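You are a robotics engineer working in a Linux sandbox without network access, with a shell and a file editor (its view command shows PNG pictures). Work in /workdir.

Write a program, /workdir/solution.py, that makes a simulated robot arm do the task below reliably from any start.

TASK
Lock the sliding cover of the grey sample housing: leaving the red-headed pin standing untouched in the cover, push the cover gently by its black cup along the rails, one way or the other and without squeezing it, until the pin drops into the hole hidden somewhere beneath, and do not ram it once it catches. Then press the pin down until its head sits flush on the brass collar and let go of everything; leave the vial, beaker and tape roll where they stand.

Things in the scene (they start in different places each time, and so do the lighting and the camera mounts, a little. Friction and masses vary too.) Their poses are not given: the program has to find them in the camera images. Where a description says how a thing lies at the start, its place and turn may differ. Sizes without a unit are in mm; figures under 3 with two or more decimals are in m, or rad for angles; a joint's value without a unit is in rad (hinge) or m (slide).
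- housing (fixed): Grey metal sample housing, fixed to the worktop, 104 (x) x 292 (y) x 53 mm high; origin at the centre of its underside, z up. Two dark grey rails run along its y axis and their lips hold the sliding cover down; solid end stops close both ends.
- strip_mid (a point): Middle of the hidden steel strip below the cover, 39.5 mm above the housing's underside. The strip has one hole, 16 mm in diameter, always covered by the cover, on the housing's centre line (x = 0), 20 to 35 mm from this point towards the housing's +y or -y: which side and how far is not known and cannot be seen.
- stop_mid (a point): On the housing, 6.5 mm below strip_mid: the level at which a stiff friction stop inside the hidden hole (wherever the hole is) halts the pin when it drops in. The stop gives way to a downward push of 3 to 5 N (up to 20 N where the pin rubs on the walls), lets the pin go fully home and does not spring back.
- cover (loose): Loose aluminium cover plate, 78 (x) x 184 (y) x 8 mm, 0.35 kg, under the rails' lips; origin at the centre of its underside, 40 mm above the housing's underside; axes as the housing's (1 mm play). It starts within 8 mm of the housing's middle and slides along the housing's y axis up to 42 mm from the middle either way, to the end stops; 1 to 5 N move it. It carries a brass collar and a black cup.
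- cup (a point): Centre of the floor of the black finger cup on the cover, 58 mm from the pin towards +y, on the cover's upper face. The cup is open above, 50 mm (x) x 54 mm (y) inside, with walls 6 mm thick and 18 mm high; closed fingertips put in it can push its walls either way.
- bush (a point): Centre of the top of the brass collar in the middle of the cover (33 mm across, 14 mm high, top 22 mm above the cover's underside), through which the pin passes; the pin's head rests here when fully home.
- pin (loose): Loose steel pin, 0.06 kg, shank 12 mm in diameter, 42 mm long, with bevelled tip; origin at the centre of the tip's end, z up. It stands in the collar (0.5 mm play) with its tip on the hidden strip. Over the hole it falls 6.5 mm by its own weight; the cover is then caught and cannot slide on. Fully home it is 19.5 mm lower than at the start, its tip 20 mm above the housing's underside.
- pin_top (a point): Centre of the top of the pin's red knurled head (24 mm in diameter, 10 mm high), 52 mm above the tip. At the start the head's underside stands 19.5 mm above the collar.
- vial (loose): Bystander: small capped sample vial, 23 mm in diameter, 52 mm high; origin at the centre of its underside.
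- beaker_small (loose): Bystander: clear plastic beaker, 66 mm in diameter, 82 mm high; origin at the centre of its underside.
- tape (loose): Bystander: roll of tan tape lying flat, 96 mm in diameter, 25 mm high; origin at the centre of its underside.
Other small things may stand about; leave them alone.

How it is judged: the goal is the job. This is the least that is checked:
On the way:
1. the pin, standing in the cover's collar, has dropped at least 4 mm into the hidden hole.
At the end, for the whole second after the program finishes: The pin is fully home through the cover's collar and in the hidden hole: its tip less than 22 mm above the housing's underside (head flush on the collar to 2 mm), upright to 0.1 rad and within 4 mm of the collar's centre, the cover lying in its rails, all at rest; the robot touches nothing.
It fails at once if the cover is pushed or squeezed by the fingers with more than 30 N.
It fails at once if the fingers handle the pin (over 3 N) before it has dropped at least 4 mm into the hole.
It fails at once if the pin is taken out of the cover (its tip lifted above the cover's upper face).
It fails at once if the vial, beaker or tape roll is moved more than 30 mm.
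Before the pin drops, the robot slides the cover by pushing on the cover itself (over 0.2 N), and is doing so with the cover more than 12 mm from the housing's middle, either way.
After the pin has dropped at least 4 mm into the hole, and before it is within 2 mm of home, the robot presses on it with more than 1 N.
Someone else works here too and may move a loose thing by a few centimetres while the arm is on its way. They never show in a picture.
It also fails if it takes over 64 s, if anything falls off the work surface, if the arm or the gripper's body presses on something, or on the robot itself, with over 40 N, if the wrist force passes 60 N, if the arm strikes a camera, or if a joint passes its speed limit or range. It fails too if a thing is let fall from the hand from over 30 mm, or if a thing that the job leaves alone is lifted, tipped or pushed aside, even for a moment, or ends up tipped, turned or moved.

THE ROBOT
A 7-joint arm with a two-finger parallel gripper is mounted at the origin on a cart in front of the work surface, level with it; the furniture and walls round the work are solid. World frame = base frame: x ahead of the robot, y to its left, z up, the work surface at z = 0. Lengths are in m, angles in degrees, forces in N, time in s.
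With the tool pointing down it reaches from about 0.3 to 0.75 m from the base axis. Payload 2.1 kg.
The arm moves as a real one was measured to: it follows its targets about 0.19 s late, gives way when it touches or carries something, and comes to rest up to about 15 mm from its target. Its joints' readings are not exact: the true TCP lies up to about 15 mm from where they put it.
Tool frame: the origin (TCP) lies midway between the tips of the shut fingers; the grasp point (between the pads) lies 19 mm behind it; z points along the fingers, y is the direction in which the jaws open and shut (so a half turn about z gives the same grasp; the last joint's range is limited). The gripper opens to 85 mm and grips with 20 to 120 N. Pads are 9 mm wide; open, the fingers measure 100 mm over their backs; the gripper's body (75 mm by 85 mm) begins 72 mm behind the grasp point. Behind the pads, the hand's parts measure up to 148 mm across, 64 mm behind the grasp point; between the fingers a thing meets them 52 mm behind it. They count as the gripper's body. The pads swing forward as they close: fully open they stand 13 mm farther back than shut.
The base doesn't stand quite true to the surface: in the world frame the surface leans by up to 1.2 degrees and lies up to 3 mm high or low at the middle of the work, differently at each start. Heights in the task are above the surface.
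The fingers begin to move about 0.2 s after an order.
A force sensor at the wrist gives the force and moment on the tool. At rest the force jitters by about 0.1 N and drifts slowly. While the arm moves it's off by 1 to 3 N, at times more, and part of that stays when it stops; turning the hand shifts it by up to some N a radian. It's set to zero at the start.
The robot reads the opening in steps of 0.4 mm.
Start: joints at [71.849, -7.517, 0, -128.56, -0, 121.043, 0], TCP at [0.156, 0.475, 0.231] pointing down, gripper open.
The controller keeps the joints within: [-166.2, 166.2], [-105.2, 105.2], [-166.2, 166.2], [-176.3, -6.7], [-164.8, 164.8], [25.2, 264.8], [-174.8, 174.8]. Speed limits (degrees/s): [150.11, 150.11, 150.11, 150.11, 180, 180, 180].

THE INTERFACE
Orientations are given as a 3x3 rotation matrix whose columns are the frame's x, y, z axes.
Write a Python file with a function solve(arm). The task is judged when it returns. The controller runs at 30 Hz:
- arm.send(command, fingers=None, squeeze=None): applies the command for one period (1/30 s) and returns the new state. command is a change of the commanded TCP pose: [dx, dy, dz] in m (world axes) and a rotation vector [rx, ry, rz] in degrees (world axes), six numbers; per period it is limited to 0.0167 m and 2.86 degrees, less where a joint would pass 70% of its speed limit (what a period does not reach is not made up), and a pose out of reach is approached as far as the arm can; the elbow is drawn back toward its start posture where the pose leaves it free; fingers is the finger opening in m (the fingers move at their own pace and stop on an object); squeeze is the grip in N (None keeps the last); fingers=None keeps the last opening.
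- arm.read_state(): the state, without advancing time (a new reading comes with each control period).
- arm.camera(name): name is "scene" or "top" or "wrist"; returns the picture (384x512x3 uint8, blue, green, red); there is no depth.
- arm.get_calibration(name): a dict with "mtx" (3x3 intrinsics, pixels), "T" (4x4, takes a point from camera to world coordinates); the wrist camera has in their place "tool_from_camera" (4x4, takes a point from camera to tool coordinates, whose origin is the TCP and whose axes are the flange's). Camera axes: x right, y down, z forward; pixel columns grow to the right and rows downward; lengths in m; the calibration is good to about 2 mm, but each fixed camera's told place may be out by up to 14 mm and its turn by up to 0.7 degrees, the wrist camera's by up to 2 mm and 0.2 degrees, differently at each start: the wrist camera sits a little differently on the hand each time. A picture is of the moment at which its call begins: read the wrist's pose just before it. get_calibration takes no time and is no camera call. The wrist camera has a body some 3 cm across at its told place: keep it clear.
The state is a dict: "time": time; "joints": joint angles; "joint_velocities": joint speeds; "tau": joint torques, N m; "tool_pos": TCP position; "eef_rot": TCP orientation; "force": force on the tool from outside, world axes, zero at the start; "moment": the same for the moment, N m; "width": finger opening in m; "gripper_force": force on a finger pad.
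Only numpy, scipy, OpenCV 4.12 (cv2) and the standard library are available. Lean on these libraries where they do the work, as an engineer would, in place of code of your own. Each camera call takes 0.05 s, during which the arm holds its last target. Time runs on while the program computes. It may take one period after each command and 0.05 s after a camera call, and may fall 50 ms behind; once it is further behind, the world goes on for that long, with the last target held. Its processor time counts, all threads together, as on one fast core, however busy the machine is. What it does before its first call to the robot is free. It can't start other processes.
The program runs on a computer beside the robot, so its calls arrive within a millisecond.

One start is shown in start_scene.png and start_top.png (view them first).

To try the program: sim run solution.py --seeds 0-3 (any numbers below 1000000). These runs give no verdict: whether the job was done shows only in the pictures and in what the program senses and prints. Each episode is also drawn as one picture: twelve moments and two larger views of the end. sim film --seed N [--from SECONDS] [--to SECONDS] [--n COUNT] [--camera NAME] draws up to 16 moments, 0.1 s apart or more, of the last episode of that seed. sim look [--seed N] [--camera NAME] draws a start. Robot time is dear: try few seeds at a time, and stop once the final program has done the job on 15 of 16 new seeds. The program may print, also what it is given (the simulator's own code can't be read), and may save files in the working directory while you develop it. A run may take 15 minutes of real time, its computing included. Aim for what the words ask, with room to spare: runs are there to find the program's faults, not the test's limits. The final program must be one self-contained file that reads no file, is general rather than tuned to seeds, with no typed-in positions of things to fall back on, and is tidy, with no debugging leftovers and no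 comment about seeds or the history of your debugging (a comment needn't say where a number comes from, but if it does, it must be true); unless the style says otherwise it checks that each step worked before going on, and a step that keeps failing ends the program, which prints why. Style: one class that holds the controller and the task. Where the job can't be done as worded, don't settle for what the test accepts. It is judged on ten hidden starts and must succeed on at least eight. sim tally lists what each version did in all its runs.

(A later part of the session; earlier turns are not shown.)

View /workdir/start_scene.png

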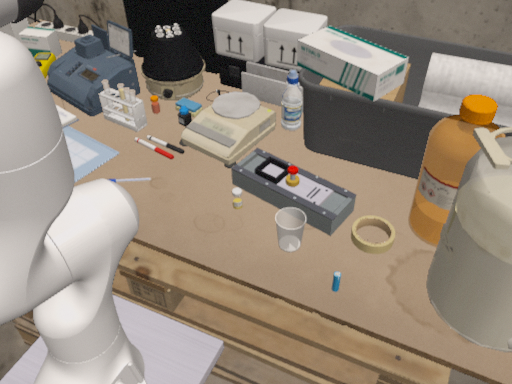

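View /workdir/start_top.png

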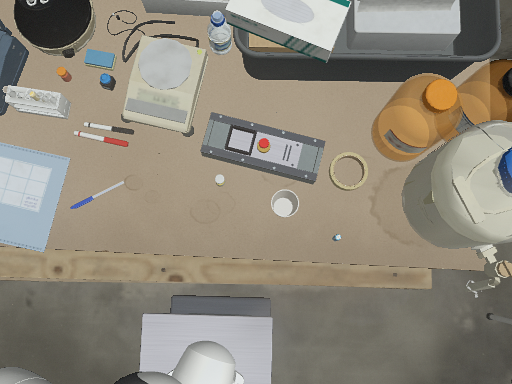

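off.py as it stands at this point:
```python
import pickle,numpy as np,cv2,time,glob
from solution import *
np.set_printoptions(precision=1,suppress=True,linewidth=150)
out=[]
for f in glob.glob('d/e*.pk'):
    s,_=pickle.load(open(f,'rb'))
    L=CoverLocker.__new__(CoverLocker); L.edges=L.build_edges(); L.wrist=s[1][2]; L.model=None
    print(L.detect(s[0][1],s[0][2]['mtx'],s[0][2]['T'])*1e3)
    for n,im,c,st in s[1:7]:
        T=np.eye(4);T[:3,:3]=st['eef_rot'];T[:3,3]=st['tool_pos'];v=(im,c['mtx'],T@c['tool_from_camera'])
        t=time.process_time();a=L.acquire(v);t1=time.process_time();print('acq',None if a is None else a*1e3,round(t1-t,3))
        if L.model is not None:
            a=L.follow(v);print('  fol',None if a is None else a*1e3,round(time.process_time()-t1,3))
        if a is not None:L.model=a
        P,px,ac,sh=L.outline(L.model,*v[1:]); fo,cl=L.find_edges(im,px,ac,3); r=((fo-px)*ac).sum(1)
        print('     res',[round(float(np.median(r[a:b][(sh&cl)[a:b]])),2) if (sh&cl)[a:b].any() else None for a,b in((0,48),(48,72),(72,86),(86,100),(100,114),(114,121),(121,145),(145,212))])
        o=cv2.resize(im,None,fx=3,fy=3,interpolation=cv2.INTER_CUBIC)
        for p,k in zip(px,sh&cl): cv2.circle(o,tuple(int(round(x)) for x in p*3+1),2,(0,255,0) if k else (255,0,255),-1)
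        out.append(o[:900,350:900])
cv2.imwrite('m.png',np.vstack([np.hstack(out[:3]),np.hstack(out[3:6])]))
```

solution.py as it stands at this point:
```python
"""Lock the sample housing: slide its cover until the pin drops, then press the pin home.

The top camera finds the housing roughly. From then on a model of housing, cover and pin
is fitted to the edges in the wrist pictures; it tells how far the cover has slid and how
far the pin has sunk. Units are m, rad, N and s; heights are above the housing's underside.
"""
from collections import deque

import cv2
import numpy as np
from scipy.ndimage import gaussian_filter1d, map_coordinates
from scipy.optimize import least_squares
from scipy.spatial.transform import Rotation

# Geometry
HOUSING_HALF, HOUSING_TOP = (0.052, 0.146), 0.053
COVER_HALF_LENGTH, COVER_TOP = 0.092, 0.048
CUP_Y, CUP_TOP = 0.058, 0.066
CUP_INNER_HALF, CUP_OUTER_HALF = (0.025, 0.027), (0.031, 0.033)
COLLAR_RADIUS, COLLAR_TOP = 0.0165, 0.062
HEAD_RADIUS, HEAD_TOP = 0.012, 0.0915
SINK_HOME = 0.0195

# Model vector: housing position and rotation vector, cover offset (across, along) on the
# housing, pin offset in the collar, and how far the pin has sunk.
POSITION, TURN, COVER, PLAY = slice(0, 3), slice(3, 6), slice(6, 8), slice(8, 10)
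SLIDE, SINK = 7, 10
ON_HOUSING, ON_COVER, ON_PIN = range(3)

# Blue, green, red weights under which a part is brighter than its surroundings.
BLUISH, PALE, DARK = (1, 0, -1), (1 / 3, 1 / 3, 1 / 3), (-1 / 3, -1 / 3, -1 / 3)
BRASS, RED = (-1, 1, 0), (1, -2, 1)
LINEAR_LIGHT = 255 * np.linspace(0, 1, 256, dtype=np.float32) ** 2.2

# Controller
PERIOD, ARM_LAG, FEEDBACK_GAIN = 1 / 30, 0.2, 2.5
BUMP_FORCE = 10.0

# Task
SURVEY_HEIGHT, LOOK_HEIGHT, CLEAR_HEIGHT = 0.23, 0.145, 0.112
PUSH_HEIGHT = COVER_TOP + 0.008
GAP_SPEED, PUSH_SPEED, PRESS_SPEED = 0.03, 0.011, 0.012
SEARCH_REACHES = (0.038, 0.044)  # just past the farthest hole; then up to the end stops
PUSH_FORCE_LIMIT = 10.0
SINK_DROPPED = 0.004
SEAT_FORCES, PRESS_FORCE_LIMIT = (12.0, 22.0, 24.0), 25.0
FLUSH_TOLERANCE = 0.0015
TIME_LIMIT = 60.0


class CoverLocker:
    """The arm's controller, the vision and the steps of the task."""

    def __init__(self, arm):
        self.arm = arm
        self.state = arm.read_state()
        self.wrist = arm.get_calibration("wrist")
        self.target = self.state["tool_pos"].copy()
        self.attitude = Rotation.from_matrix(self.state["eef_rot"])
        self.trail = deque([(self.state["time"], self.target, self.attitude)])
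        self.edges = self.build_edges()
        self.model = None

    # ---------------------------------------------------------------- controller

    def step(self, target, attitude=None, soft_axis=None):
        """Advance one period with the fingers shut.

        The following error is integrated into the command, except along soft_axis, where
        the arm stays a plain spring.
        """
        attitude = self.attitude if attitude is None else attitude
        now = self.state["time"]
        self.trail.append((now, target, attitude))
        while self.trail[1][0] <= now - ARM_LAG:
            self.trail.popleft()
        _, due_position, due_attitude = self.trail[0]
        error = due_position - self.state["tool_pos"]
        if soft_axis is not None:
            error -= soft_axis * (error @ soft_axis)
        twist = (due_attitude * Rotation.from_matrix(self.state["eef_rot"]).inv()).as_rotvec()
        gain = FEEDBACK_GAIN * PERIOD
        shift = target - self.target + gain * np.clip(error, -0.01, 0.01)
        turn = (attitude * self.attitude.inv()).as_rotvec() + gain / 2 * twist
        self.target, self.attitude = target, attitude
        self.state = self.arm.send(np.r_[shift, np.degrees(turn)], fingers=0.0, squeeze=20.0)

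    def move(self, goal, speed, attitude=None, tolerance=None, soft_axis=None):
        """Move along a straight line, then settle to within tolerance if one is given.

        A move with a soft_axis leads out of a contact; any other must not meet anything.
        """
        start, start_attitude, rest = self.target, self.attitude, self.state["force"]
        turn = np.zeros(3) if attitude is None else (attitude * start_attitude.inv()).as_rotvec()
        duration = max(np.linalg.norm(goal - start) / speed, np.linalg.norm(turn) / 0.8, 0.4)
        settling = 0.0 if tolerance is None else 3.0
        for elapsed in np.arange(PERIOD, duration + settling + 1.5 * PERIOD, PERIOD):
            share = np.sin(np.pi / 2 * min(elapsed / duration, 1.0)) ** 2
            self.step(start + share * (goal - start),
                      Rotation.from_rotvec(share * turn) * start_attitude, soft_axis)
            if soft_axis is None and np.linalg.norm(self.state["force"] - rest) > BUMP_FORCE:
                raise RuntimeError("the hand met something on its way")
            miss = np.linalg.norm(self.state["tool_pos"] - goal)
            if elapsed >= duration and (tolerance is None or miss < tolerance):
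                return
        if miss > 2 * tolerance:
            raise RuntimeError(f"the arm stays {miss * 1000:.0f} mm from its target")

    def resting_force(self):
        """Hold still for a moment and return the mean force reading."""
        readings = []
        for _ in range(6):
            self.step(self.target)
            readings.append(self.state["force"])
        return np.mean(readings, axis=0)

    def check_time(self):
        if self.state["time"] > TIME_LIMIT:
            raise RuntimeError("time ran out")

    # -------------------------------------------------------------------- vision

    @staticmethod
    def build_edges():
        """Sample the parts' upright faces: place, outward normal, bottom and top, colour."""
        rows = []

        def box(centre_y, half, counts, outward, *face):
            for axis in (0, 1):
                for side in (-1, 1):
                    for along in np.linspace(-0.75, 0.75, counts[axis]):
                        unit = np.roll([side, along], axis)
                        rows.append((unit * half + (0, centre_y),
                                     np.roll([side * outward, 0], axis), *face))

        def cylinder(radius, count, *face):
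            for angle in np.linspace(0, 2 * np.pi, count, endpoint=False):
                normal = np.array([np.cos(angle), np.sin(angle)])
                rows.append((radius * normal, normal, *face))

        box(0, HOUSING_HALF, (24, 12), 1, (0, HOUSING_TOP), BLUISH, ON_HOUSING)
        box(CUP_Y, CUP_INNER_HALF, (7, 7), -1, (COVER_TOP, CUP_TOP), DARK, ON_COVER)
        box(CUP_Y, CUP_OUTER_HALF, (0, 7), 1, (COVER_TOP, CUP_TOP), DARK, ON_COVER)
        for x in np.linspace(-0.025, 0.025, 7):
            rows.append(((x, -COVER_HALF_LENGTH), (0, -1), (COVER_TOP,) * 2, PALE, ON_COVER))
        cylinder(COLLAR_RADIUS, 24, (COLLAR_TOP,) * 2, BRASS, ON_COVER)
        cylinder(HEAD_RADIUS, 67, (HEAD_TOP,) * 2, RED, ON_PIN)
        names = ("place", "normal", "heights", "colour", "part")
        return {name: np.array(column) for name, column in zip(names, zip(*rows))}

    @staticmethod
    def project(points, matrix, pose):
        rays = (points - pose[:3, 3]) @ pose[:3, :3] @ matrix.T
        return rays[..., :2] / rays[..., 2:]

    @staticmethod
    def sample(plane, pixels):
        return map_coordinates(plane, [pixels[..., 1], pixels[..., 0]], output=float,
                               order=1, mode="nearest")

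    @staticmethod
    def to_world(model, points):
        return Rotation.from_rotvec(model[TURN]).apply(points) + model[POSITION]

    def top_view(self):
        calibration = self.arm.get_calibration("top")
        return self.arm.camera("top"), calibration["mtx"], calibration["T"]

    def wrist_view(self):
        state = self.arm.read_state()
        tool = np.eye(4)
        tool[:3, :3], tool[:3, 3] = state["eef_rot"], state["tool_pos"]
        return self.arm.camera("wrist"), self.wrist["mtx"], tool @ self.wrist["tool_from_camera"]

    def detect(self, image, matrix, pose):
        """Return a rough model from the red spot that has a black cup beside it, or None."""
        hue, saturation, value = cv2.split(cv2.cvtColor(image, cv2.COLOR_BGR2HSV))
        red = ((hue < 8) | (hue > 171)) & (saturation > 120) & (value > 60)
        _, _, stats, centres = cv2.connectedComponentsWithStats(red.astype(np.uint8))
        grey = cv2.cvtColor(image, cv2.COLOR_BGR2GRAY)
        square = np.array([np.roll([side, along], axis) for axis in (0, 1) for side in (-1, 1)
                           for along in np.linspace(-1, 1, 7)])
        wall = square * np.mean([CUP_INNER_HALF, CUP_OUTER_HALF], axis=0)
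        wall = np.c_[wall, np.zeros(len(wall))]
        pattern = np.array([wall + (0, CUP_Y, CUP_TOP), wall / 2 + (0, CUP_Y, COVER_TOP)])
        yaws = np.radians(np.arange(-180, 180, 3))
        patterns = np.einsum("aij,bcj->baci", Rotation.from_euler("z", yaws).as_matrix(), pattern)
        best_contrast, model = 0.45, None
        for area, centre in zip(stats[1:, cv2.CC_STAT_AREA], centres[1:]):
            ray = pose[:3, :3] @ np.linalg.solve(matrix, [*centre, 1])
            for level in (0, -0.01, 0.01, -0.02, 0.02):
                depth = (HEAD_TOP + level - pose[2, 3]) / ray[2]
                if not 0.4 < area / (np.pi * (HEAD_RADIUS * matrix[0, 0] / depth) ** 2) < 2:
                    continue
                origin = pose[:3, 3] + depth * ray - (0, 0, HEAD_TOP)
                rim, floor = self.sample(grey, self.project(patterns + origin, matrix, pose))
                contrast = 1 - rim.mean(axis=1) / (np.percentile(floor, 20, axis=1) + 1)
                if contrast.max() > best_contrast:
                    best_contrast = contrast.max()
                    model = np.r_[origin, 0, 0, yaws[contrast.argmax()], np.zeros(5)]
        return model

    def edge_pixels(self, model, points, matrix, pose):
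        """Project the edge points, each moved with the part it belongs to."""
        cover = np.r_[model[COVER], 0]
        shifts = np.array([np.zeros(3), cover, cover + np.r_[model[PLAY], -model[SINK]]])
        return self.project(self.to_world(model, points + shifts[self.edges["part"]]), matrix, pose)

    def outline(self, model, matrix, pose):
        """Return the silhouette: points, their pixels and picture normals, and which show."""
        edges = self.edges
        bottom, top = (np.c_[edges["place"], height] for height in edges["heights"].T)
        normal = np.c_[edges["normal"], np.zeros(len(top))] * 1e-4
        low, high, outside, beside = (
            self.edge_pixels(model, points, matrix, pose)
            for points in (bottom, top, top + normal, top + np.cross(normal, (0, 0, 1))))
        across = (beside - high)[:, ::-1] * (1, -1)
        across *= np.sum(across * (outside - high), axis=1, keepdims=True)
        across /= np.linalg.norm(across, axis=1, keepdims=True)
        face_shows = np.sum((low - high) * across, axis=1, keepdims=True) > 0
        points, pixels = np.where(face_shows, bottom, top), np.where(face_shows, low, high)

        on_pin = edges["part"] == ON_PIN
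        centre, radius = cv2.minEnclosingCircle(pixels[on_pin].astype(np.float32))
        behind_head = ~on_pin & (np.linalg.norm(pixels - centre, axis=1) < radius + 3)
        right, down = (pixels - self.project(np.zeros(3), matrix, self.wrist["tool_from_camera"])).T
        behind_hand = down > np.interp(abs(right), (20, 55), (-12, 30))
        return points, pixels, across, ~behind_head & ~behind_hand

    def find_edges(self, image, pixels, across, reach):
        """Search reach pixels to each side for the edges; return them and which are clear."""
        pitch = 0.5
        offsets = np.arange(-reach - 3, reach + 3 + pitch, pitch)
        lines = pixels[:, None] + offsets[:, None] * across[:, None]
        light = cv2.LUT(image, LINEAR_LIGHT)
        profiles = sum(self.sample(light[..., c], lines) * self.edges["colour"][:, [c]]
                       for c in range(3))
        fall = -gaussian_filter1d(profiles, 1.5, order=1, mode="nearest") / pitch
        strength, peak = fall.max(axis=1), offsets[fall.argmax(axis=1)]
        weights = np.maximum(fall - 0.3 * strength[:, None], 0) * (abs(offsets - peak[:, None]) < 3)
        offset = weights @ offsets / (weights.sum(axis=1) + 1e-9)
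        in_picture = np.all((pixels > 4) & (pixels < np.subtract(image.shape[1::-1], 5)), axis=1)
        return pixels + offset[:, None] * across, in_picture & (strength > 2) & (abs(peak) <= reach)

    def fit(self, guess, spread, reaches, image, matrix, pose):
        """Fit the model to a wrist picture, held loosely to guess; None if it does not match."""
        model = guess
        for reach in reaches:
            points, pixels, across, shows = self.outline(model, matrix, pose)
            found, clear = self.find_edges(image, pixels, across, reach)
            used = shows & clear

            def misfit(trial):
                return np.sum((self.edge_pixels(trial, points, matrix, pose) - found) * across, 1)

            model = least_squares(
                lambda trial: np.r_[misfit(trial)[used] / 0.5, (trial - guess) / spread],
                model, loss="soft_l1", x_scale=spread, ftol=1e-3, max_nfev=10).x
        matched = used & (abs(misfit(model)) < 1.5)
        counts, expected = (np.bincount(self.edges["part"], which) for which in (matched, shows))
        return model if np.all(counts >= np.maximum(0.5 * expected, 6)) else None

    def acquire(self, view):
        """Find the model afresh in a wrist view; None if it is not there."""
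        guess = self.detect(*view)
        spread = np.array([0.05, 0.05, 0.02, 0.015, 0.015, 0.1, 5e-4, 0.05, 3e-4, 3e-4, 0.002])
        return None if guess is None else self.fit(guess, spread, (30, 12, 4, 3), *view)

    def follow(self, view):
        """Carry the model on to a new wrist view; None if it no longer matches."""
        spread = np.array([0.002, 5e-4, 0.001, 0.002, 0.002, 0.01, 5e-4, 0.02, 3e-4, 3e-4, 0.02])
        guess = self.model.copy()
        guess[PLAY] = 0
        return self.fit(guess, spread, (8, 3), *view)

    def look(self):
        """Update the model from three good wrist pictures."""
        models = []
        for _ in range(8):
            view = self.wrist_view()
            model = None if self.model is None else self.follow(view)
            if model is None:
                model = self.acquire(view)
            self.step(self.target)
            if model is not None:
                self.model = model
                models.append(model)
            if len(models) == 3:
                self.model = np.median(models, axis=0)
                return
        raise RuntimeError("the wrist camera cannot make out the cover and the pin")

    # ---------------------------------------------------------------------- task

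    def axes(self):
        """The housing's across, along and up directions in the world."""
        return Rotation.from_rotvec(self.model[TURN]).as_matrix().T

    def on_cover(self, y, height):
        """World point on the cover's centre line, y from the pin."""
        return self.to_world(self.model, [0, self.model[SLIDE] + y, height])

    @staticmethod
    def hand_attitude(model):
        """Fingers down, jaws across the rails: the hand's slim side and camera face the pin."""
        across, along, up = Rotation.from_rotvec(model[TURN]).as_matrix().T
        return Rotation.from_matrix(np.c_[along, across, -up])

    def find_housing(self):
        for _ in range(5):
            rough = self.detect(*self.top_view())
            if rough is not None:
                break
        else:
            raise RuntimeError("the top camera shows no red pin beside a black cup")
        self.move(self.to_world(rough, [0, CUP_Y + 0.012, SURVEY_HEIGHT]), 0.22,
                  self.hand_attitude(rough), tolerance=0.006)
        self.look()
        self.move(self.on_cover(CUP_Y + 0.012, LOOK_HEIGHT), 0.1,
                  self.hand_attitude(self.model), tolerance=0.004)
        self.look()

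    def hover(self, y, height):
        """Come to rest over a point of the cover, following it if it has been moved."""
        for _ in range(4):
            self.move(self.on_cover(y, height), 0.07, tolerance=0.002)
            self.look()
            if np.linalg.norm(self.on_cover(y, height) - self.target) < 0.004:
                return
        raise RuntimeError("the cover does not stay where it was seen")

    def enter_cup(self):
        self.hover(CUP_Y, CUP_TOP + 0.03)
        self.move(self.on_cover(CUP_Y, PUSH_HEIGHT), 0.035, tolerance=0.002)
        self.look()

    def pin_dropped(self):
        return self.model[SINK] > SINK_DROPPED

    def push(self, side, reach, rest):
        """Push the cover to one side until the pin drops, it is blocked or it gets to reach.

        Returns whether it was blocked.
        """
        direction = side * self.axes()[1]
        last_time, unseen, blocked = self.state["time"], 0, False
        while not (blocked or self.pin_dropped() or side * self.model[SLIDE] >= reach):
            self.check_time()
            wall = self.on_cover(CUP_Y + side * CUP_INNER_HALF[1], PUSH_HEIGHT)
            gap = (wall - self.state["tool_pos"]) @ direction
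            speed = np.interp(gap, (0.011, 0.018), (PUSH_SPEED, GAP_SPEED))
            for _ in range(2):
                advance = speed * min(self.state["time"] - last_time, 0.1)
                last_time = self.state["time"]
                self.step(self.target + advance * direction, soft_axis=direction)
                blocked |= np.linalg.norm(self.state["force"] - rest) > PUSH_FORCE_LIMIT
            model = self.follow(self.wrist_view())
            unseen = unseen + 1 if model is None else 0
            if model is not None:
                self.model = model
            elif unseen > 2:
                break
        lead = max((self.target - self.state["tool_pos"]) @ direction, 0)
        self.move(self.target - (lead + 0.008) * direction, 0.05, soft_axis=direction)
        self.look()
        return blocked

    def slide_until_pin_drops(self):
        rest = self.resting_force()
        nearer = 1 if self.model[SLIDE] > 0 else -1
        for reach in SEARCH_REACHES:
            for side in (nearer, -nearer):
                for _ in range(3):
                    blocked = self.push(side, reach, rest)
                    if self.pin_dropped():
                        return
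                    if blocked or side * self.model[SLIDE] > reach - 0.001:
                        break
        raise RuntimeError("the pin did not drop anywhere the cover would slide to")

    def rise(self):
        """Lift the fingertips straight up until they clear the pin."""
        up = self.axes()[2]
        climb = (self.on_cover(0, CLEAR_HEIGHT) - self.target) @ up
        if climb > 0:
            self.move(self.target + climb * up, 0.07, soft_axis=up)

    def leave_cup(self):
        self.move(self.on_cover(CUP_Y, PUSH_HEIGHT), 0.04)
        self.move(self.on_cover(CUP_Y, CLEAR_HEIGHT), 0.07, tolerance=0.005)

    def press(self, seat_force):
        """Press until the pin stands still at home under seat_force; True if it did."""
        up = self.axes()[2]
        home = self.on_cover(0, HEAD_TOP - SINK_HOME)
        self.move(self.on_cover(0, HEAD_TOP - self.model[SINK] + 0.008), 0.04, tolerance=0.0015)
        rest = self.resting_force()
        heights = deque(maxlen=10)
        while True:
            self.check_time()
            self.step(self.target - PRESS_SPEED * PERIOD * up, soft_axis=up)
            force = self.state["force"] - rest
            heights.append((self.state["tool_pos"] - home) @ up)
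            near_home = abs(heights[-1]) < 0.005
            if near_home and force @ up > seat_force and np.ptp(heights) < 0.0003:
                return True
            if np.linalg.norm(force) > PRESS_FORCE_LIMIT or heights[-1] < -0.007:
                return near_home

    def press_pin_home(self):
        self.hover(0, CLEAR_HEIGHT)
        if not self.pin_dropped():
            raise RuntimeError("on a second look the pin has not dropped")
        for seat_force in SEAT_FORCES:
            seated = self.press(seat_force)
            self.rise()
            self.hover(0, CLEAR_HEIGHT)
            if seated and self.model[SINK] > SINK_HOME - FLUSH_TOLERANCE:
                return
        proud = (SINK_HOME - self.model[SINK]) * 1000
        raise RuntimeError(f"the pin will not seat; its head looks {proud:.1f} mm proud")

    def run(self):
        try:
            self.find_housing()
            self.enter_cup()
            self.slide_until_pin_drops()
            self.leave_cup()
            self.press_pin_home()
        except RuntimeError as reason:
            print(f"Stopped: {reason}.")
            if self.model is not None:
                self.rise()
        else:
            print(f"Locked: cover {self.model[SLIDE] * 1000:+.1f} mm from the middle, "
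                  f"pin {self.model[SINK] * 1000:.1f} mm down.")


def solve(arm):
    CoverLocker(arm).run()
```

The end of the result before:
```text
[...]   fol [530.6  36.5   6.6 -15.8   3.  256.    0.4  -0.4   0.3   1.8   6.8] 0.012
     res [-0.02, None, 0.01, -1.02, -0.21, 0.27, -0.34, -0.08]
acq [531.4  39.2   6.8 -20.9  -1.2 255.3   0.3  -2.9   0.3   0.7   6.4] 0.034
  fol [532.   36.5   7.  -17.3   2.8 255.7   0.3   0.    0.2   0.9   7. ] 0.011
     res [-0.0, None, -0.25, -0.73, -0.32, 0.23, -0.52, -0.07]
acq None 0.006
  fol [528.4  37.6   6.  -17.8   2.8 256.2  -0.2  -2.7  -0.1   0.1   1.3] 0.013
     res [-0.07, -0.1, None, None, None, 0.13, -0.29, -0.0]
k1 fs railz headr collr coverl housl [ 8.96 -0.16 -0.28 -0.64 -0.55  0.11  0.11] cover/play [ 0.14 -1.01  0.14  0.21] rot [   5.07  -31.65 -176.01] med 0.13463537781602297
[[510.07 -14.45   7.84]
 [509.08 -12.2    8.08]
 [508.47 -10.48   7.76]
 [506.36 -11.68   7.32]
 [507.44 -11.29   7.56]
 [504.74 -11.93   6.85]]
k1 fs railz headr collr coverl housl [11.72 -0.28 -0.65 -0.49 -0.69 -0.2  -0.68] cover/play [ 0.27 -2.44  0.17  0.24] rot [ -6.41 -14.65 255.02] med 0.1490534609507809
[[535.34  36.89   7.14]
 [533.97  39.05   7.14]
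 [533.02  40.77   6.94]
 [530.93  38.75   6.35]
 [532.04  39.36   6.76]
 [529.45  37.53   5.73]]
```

```bash
cd /workdir; cat >> ba.py <<'E'
    for i,(P,fo,ac,u,v) in enumerate(D):
        m=np.r_[r.x[15+3*i:18+3*i],r.x[12:15],np.zeros(5)]
        X,Y=np.meshgrid(np.arange(-50,50,.25),np.arange(-144,144,.25))
        p=L.project(L.to_world(m,np.c_[X.ravel(),Y.ravel(),np.full(X.size,53)]/1e3),*v[1:]).reshape(*X.shape,2)
        g=L.sample(v[0][...,0],p); b=((g>125)&(abs(X)>37)).astype(np.uint8)
        n,l,st,ce=cv2.connectedComponentsWithStats(b)
        print([(round(c[0]/4-50,1),round(c[1]/4-144,1),round((a[4]/np.pi)**.5/4,1)) for a,c in zip(st.tolist()[1:],ce.tolist()[1:]) if 200<a[4]<1200])
E
python3 ba.py | grep '^\[('
```

```text
[(-47.0, -120.9, 2.9), (46.3, -40.6, 3.0), (-46.4, -40.1, 3.0), (46.6, 39.9, 3.0), (-46.0, 40.5, 3.0), (46.9, 120.2, 3.0), (-45.5, 120.8, 2.9)]
[(-46.3, -40.3, 3.2), (46.5, -40.3, 3.2), (-46.2, 40.3, 3.2), (46.5, 40.2, 3.2), (-46.0, 120.7, 3.1), (46.4, 120.4, 3.1)]
[(-46.3, -40.3, 3.3), (46.7, -40.2, 3.3), (-46.4, 40.5, 3.2), (46.5, 40.5, 3.2), (46.3, 120.9, 3.2), (-46.4, 121.2, 3.2)]
[(-46.5, -120.8, 3.2), (46.7, -120.5, 3.2), (-46.4, -39.8, 3.2), (46.5, -39.7, 3.2), (-46.5, 40.8, 3.1), (46.3, 40.6, 3.2)]
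[(-46.4, -40.0, 3.2), (46.5, -39.9, 3.2), (-46.3, 40.7, 3.2), (46.4, 40.6, 3.2)]
[(-46.5, -120.6, 3.2), (46.7, -120.4, 3.2), (-46.4, -39.7, 3.2), (46.5, -39.8, 3.1), (-46.3, 40.6, 3.0)]
[(46.5, -40.4, 3.5), (-46.1, -40.0, 3.6), (46.8, 40.1, 3.4), (-45.6, 40.7, 3.5), (47.0, 120.1, 3.3), (-45.3, 121.0, 3.3)]
[(-46.1, -40.2, 3.5), (46.6, -40.2, 3.3), (-45.9, 40.6, 3.4), (46.7, 40.4, 3.3), (46.7, 120.5, 3.3), (-45.8, 121.1, 3.3)]
[(-45.9, -40.3, 3.5), (46.9, -40.1, 3.3), (-46.0, 40.6, 3.4), (46.7, 40.6, 3.3), (46.5, 120.9, 3.4), (-46.0, 121.1, 3.4)]
[(-46.1, -120.6, 3.2), (47.0, -120.3, 3.1), (-46.0, -39.5, 3.3), (46.8, -39.5, 3.2), (46.6, 40.9, 3.1), (-46.1, 41.2, 3.1)]
[(-46.0, -39.8, 3.4), (46.7, -39.8, 3.3), (-46.1, 40.9, 3.3), (46.6, 40.8, 3.2), (46.2, 120.7, 3.1)]
[(-46.0, -120.0, 3.3), (47.0, -119.9, 3.1), (46.7, -39.2, 3.1), (-46.0, -38.9, 3.2), (46.5, 40.9, 3.0), (-46.1, 41.5, 3.1)]
```

```bash
cd /workdir; python3 - <<'E'
s=open('solution.py').read()
def R(a,b):
    global s
    assert a in s,a
    s=s.replace(a,b)
R('''COLLAR_RADIUS, COLLAR_TOP = 0.0165, 0.062
HEAD_RADIUS, HEAD_TOP = 0.012, 0.0915
SINK_HOME = 0.0195
''','''COLLAR_TOP, HEAD_TOP, SINK_HOME = 0.062, 0.0915, 0.0195
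# Sizes as they show in the wrist pictures
COLLAR_RADIUS, HEAD_RADIUS, RAIL_TOP = 0.016, 0.0115, 0.0523
SCREW_RADIUS, SCREW_XS, SCREW_YS = 0.003, (-0.046, 0.046), (-0.12, -0.04, 0.04, 0.12)
''')
R('''in the collar, and how far the pin has sunk.''','''in the collar, how far the pin has sunk, and the share by which its
knurled head looks larger than HEAD_RADIUS.''')
R('''SLIDE, SINK = 7, 10
ON_HOUSING, ON_COVER, ON_PIN = range(3)
''','''SLIDE, SINK, SWELL = 7, 10, 11
ON_HOUSING, ON_COVER, ON_PIN = range(3)
''')
R('''def cylinder(radius, count, *face):''','''def disc(centre, radius, height, count, *face):''')
R('''rows.append((radius * normal, normal, *face))''','''rows.append((centre + radius * normal, normal, (height, height), *face))''')
R("(0, HOUSING_TOP), BLUISH, ON_HOUSING)",'''(0, RAIL_TOP), BLUISH, ON_HOUSING)
        for screw in product(SCREW_XS, SCREW_YS):
            disc(screw, SCREW_RADIUS, HOUSING_TOP, 8, PALE, ON_HOUSING)''')
R("cylinder(COLLAR_RADIUS, 24, (COLLAR_TOP,) * 2,","disc((0, 0), COLLAR_RADIUS, COLLAR_TOP, 24,")
R("cylinder(HEAD_RADIUS, 67, (HEAD_TOP,) * 2,","disc((0, 0), HEAD_RADIUS, HEAD_TOP, 67,")
R("import deque\n","import deque\nfrom itertools import product\n")
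R("np.zeros(5)]","np.zeros(6)]")
R('''        return self.project(self.to_world(model, points + shifts[self.edges["part"]]), matrix, pose)''','''        moved = points + shifts[self.edges["part"]]
        moved[self.on_pin, :2] += model[SWELL] * points[self.on_pin, :2]
        return self.project(self.to_world(model, moved), matrix, pose)''')
R('''        on_pin = edges["part"] == ON_PIN
''','')
R("pixels[on_pin]","pixels[self.on_pin]");R("~on_pin","~self.on_pin")
R('''        self.model = None

''','''        self.on_pin = self.edges["part"] == ON_PIN
        self.model = None
        self.head_swell = None

''')
a=s.index("    def fit(");b=s.index("    def look(")
s=s[:a]+'''    def fit(self, guess, leeway, reaches, image, matrix, pose):
        """Fit the model to a wrist picture, the housing within about leeway of guess.

        The pin is taken to stand on the strip until its head's apparent size has been
        noted; after that the size is kept and the sinking is fitted. Returns None if the
        model does not match the picture.
        """
        model, prior = guess, guess.copy()
        spread = np.r_[[leeway] * 3, 0.01, 0.01, 0.05, 5e-4, 0.05, 2e-4, 2e-4, 1e-5, 1e-5]
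        prior[PLAY] = 0
        if self.head_swell is None:
            prior[SINK], spread[SWELL] = 0, 0.05
        else:
            prior[SWELL], spread[SINK] = self.head_swell, 0.02
        for reach in reaches:
            points, pixels, across, shows = self.outline(model, matrix, pose)
            found, clear = self.find_edges(image, pixels, across, reach)
            used = shows & clear

            def misfit(trial):
                return np.sum((self.edge_pixels(trial, points, matrix, pose) - found) * across, 1)

            model = least_squares(
                lambda trial: np.r_[misfit(trial)[used] / 0.5, (trial - prior) / spread],
                model, loss="soft_l1", x_scale=spread, ftol=1e-3, max_nfev=10).x
        matched = used & (abs(misfit(model)) < 1.5)
        counts, expected = (np.bincount(self.edges["part"], which) for which in (matched, shows))
        return model if np.all(counts >= np.maximum(0.6 * expected, 6)) else None

    def acquire(self, view):
        """Find the model afresh in a wrist view, wherever the cover is; None if not there."""
        rough = self.detect(*view)
        if rough is None:
            return None
        for slide in sorted(np.arange(-0.04, 0.041, 0.005), key=abs):
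            guess = rough.copy()
            guess[POSITION], guess[SLIDE] = self.to_world(rough, [0, -slide, 0]), slide
            model = self.fit(guess, 0.03, (20, 8, 4, 3), *view)
            if model is not None:
                return model
        return None

    def follow(self, view, reaches=(8, 3)):
        """Carry the model on to a new wrist view; None if it no longer matches."""
        return self.fit(self.model, 0.003, reaches, *view)

'''+s[b:]
R('''        in_picture = np.all((pixels > 4) & (pixels < np.subtract(image.shape[1::-1], 5)), axis=1)
''','')
R("in_picture & (strength","(strength")
R('''        return points, pixels, across, ~behind_head''','''        in_picture = np.all((pixels > 4) & (pixels < np.subtract(PICTURE_SIZE, 5)), axis=1)
        return points, pixels, across, in_picture & ~behind_head''')
R("LINEAR_LIGHT =","PICTURE_SIZE = (512, 384)\nLINEAR_LIGHT =")
R("else self.follow(view)","else self.follow(view, (16, 8, 3))")
R("self.hover(0, CLEAR_HEIGHT)","self.hover(INSPECT_Y, CLEAR_HEIGHT)")
R("PUSH_HEIGHT = ","INSPECT_Y = 0.018  # beside the pin, so that the fingers do not hide its head\nPUSH_HEIGHT = ")
R("for level in (0, -0.01, 0.01, -0.02, 0.02):","for level in (0, -0.01, 0.01):")
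open('solution.py','w').write(s)
o=open('off.py').read().replace("L.model=None","L.model=None;L.head_swell=None;L.on_pin=L.edges['part']==2")
o='\n'.join(l for l in o.split('\n') if "'     res'" not in l)
open('off.py','w').write(o)
E
cat > dbg_tail.py <<'E'

import pickle
np.set_printoptions(precision=1,suppress=True,linewidth=170)
class Dbg(CoverLocker):
    def __init__(s,a):
        super().__init__(a); s.log=[]; s.frames=[]; s.ph=''
    def step(s,*a,**k):
        super().step(*a,**k); s.log.append((s.ph,s.target,s.state,s.model))
    def wrist_view(s):
        v=super().wrist_view(); s.frames.append((s.state['time'],s.ph,v,s.model,s.head_swell)); return v
    def follow(s,*a,**k):
        m=super().follow(*a,**k)
        if m is None: print('   LOST',round(s.state['time'],1),s.ph)
        return m
def wrap(n):
    def f(s,*a,**k):
        old=s.ph; s.ph=n; i=len(s.log); f0=s.state['force']
        r=getattr(CoverLocker,n)(s,*a,**k); s.ph=old
        F=np.array([l[2]['force']-f0 for l in s.log[i:]]+[f0*0])
        if n=='look':
            if VERB: print(f"{s.state['time']:.1f} look",s.model*1e3)
        else: print(f"{s.state['time']:.1f} {n} ->",r,'Fmax',abs(F).max(0),'slide/sink',s.model[[SLIDE,SINK]]*1e3)
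        return r
    setattr(Dbg,n,f)
for n in('look','push','press','enter_cup','leave_cup'): wrap(n)
def solve(arm):
    d=Dbg(arm); d.run(); tag=int(arm.get_calibration('top')['T'][0,3]*1e6); print('tag',tag)
    pickle.dump((d.log,d.frames,d.wrist),open(f'd/r{tag}.pk','wb'))
E
OMP_NUM_THREADS=1 python3 off.py
```

```text
Traceback (most recent call last):
  File "/workdir/off.py", line 2, in <module>
    from solution import *
  File "/workdir/solution.py", line 28
    knurled head looks larger than HEAD_RADIUS.
            ^^^^
SyntaxError: invalid syntax
```

```bash
cd /workdir; sed -i 's/^knurled head looks/# knurled head looks/' solution.py; OMP_NUM_THREADS=1 python3 off.py
```

```text
[ 508.5   -3.8  -10.     0.     0.  -209.4    0.     0.     0.     0.     0.     0. ]
acq [ 509.8  -14.8    9.2   -1.   -26.1 -181.2    0.    -1.1   -0.1    0.1   -0.    -9.1] 0.048
acq [ 508.8  -12.3    9.1    3.4  -25.6 -176.9    0.    -1.1   -0.1    0.1   -0.   -12.3] 0.042
  fol [ 508.9  -12.3    9.1    3.3  -27.6 -176.8    0.1   -1.1   -0.1    0.1   -0.   -12.5] 0.019
acq [ 508.2  -10.6    8.8    2.1  -25.9 -174.4    0.1   -1.1   -0.1   -0.     0.   -12.8] 0.047
  fol [ 508.3  -10.6    8.8    2.1  -28.4 -174.4    0.1   -1.1   -0.1   -0.     0.   -13. ] 0.018
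acq [ 505.8  -11.9    8.4    1.2  -20.5 -175.    -0.1   -1.2   -0.1   -0.2    0.   -26.1] 0.044
  fol [ 506.   -11.8    8.5    1.5  -25.5 -174.9    0.    -1.2    0.1   -0.2    0.   -27.5] 0.019
acq [ 507.1  -11.3    8.5    2.6  -22.8 -174.8   -0.    -1.3   -0.1    0.    -0.   -18.6] 0.043
  fol [ 507.2  -11.3    8.5    2.7  -25.1 -174.8    0.    -1.3   -0.     0.1   -0.   -18.9] 0.017
acq None 0.006
  fol None 0.02
[510.3  56.5 -10.    0.    0.  261.8   0.    0.    0.    0.    0.    0. ]
acq [535.1  36.7   8.2 -12.7  -7.4 249.2  -0.   -2.7  -0.1   0.1   0.    0.8] 0.04
acq [533.6  39.1   8.3  -9.1  -6.3 253.8   0.   -2.8  -0.2   0.2   0.   -2.6] 0.042
  fol [533.7  39.    8.2 -10.5  -7.3 253.8   0.1  -2.8  -0.1   0.2   0.   -2.8] 0.018
acq [532.7  40.9   8.2  -7.3  -6.2 256.8   0.1  -2.7  -0.2   0.2   0.   -5.8] 0.04
  fol [532.7  40.9   8.   -8.2  -8.1 256.8   0.1  -2.7  -0.2   0.1   0.   -5.8] 0.016
acq [530.4  38.6   7.5 -13.5  -4.3 256.3   0.   -2.8  -0.2  -0.2   0.   -2.6] 0.034
  fol [530.5  38.6   7.5 -13.7  -6.2 256.4   0.   -2.8  -0.2  -0.3   0.   -2.7] 0.017
acq [531.7  39.6   7.6  -9.5  -7.1 256.2   0.1  -2.9  -0.1   0.    0.   -0.2] 0.039
  fol [531.7  39.6   7.5 -10.2  -8.2 256.1   0.1  -2.9  -0.1  -0.    0.    0. ] 0.018
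acq None 0.006
  fol [529.   37.6   6.5 -14.4  -7.3 256.6  -0.1  -2.9  -0.   -0.1   0.   36.7] 0.021
```

```bash
cd /workdir; python3 - <<'E'
s=open('solution.py').read()
a='''0.035, tolerance=0.002)
        self.look()
'''
assert a in s
s=s.replace(a,a+"        self.head_swell = self.model[SWELL]\n").replace("np.arange(-0.04, 0.041, 0.005)","np.linspace(-0.04, 0.04, 9)")
open('solution.py','w').write(s)
E
(cat solution.py; echo VERB=1; cat dbg_tail.py) > dbg.py; sim run dbg.py --seeds 1-2
```

```text
seed 1: stopped at 32.32 s: the program stopped with an error, or used up its computing time (32.32 s)
  peaks (forces smoothed over 0.04 s; joint_speed as a share of its limit): {'wrist_N': 13.35, 'joint_speed': 0.35}
  printed:
    Traceback (most recent call last):
      File "/workdir/dbg.py", line 495, in solve
        pickle.dump((d.log,d.frames,d.wrist),open(f'd/r{tag}.pk','wb'))
        ~~~~~~~~~~~^^^^^^^^^^^^^^^^^^^^^^^^^^^^^^^^^^^^^^^^^^^^^^^^^^^^
    OSError: [Errno 27] File too large
    2.5 look [535.4  37.2   8.2 -17.8  -9.6 249.6   0.1  -2.7  -0.1  -0.    0.   -3.3]
    3.6 look [532.9  38.7   7.7  -9.5  -5.3 254.2   0.   -2.7  -0.1   0.1   0.   -0.8]
    4.7 look [531.6  40.1   7.5 -10.4  -6.3 256.7   0.   -2.8  -0.1  -0.    0.   -2. ]
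    6.2 look [530.9  41.5   7.4  -7.6  -4.9 258.5   0.   -2.8  -0.1  -0.    0.   -5.4]
    6.2 enter_cup -> None Fmax [1.8 1.3 1.7] slide/sink [-2.8  0. ]
    12.3 look [529.4  39.    6.3 -22.7  -6.4 257.7   0.1 -40.5  -0.    0.   -0.1  -5.4]
    12.3 push -> False Fmax [1.2 1.9 1.1] slide/sink [-40.5  -0.1]
    20.8 look [532.7  43.2   7.5  -1.5   0.5 260.5  -0.2  27.6  -0.2  -0.2   7.2  -5.4]
    20.8 push -> False Fmax [3.4 2.7 3.4] slide/sink [27.6  7.2]
    22.1 leave_cup -> None Fmax [1.1 1.  1.5] slide/sink [27.6  7.2]
    24.1 look [531.8  39.    7.5  -9.7  -1.4 256.1  -0.2  27.5  -0.1  -0.6   6.9  -5.4]
    30.5 press -> True Fmax [ 4.4  1.3 11.9] slide/sink [27.5  6.9]
    32.3 look [531.4  38.9   7.7  -9.9   2.3 256.    0.4  27.4   0.1  -0.6  18.7  -5.4]
    Locked: cover +27.4 mm from the middle, pin 18.7 mm down.
    tag 282783
seed 2: stopped at 31.63 s: the program stopped with an error, or used up its computing time (31.63 s)
  peaks (forces smoothed over 0.04 s; joint_speed as a share of its limit): {'wrist_N': 13.61, 'joint_speed': 0.25}
  printed:
    Traceback (most recent call last):
      File "/workdir/dbg.py", line 495, in solve
        pickle.dump((d.log,d.frames,d.wrist),open(f'd/r{tag}.pk','wb'))
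        ~~~~~~~~~~~^^^^^^^^^^^^^^^^^^^^^^^^^^^^^^^^^^^^^^^^^^^^^^^^^^^^
    OSError: [Errno 27] File too large
    2.8 look [ 510.3  -14.6    8.8   -1.2  -29.2 -180.3    0.    -1.1    0.     0.2    0.    -6. ]
    3.9 look [ 508.8  -11.3    8.9    4.8  -27.1 -176.2    0.1   -1.1   -0.1    0.1    0.    -9.6]
    5.0 look [ 507.8   -9.7    8.5    3.4  -27.7 -173.8    0.1   -1.2   -0.     0.    -0.   -13.6]
    6.4 look [ 507.5   -8.2    8.5    6.9  -27.5 -172.2    0.1   -1.2   -0.1    0.1   -0.   -18.5]
    6.4 enter_cup -> None Fmax [1.3 2.  1.3] slide/sink [-1.2 -0. ]
    12.6 look [ 505.4   -9.6    7.6   -8.5  -28.1 -172.6   -0.2  -40.8   -0.     0.2    0.2  -18.5]
    12.6 push -> False Fmax [1.1 1.9 1.3] slide/sink [-40.8   0.2]
    21.1 look [ 509.5   -7.6    8.5   16.5  -24.4 -170.8   -0.4   31.8   -0.3   -0.1    5.8  -18.5]
    21.1 push -> False Fmax [1.5 1.6 2.8] slide/sink [31.8  5.8]
    22.4 leave_cup -> None Fmax [1.6 1.1 2.2] slide/sink [31.8  5.8]
    23.3 look [ 507.6  -10.9    8.9    5.7  -21.5 -174.3   -0.4   31.9    0.    -0.1    8.5  -18.5]
    29.1 press -> True Fmax [ 3.8  1.  12.1] slide/sink [31.9  8.5]
    31.6 look [ 507.6  -10.7    9.1    5.3  -19.  -174.4    0.6   31.9    0.2   -0.1   20.2  -18.5]
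    Locked: cover +31.9 mm from the middle, pin 20.2 mm down.
    tag 248330
seed 1 drawn, picture: /workdir/pics/film_5_1.png
seed 2 drawn, picture: /workdir/pics/film_5_2.png
2 run
```

View /workdir/pics/film_5_1.png

```bash
cd /workdir; ls -la d; rm d/r*.pk
```

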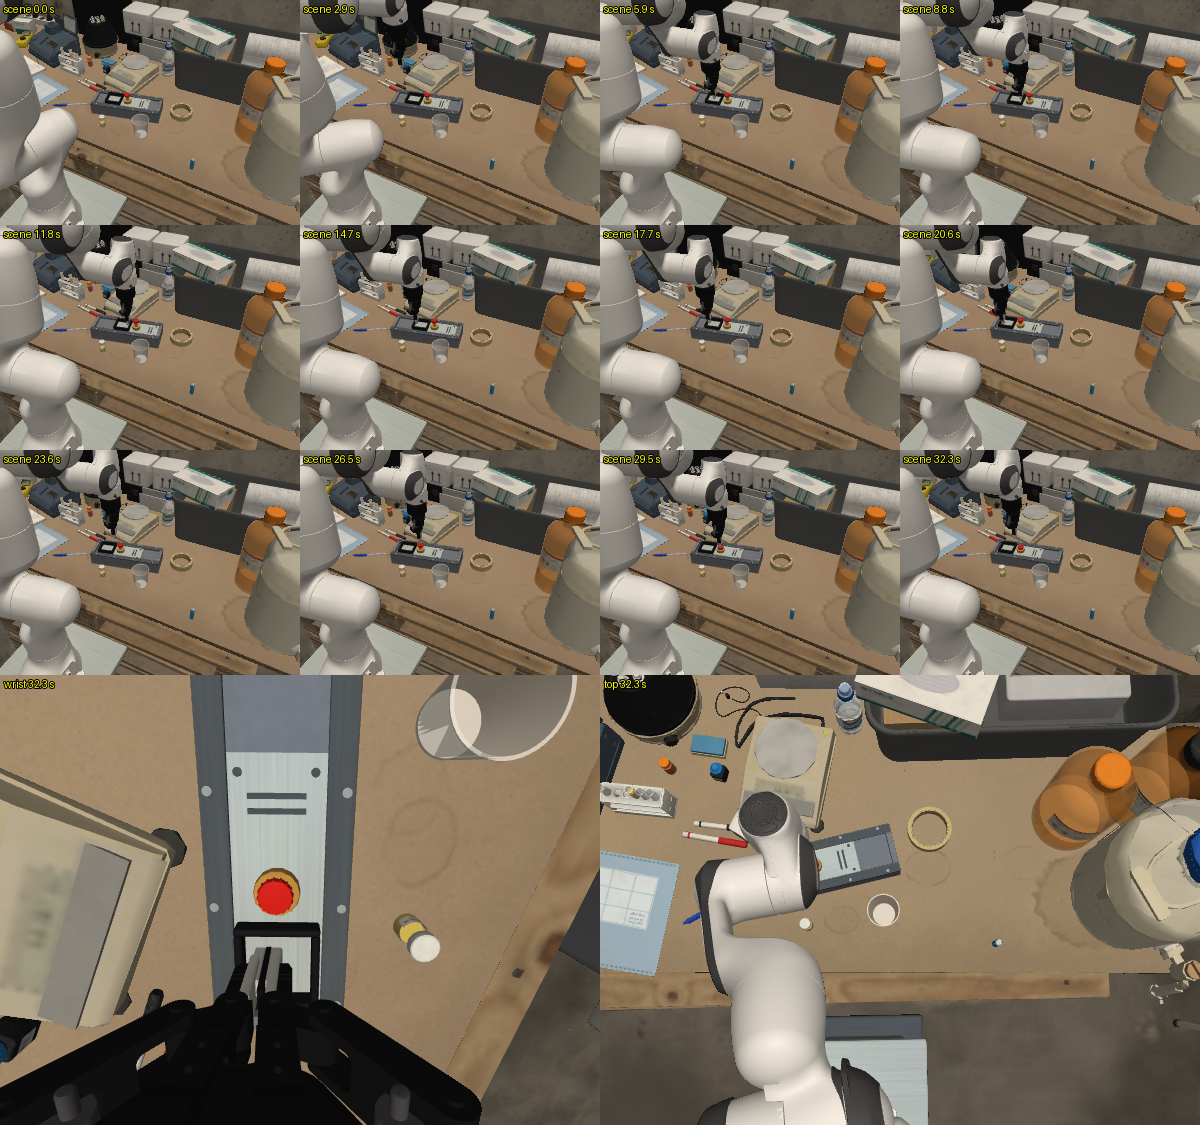

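```text
total 140920
drwxr-xr-x 2 agent agent     4096 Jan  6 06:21 .
drwxr-xr-x 4 agent agent     4096 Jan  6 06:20 ..
-rw-r--r-- 1 agent agent  5035030 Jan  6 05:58 e24833.pk
-rw-r--r-- 1 agent agent  5035030 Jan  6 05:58 e28278.pk
-rw-r--r-- 1 agent agent 67108864 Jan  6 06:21 r248330.pk
-rw-r--r-- 1 agent agent 67108864 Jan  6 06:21 r282783.pk
```

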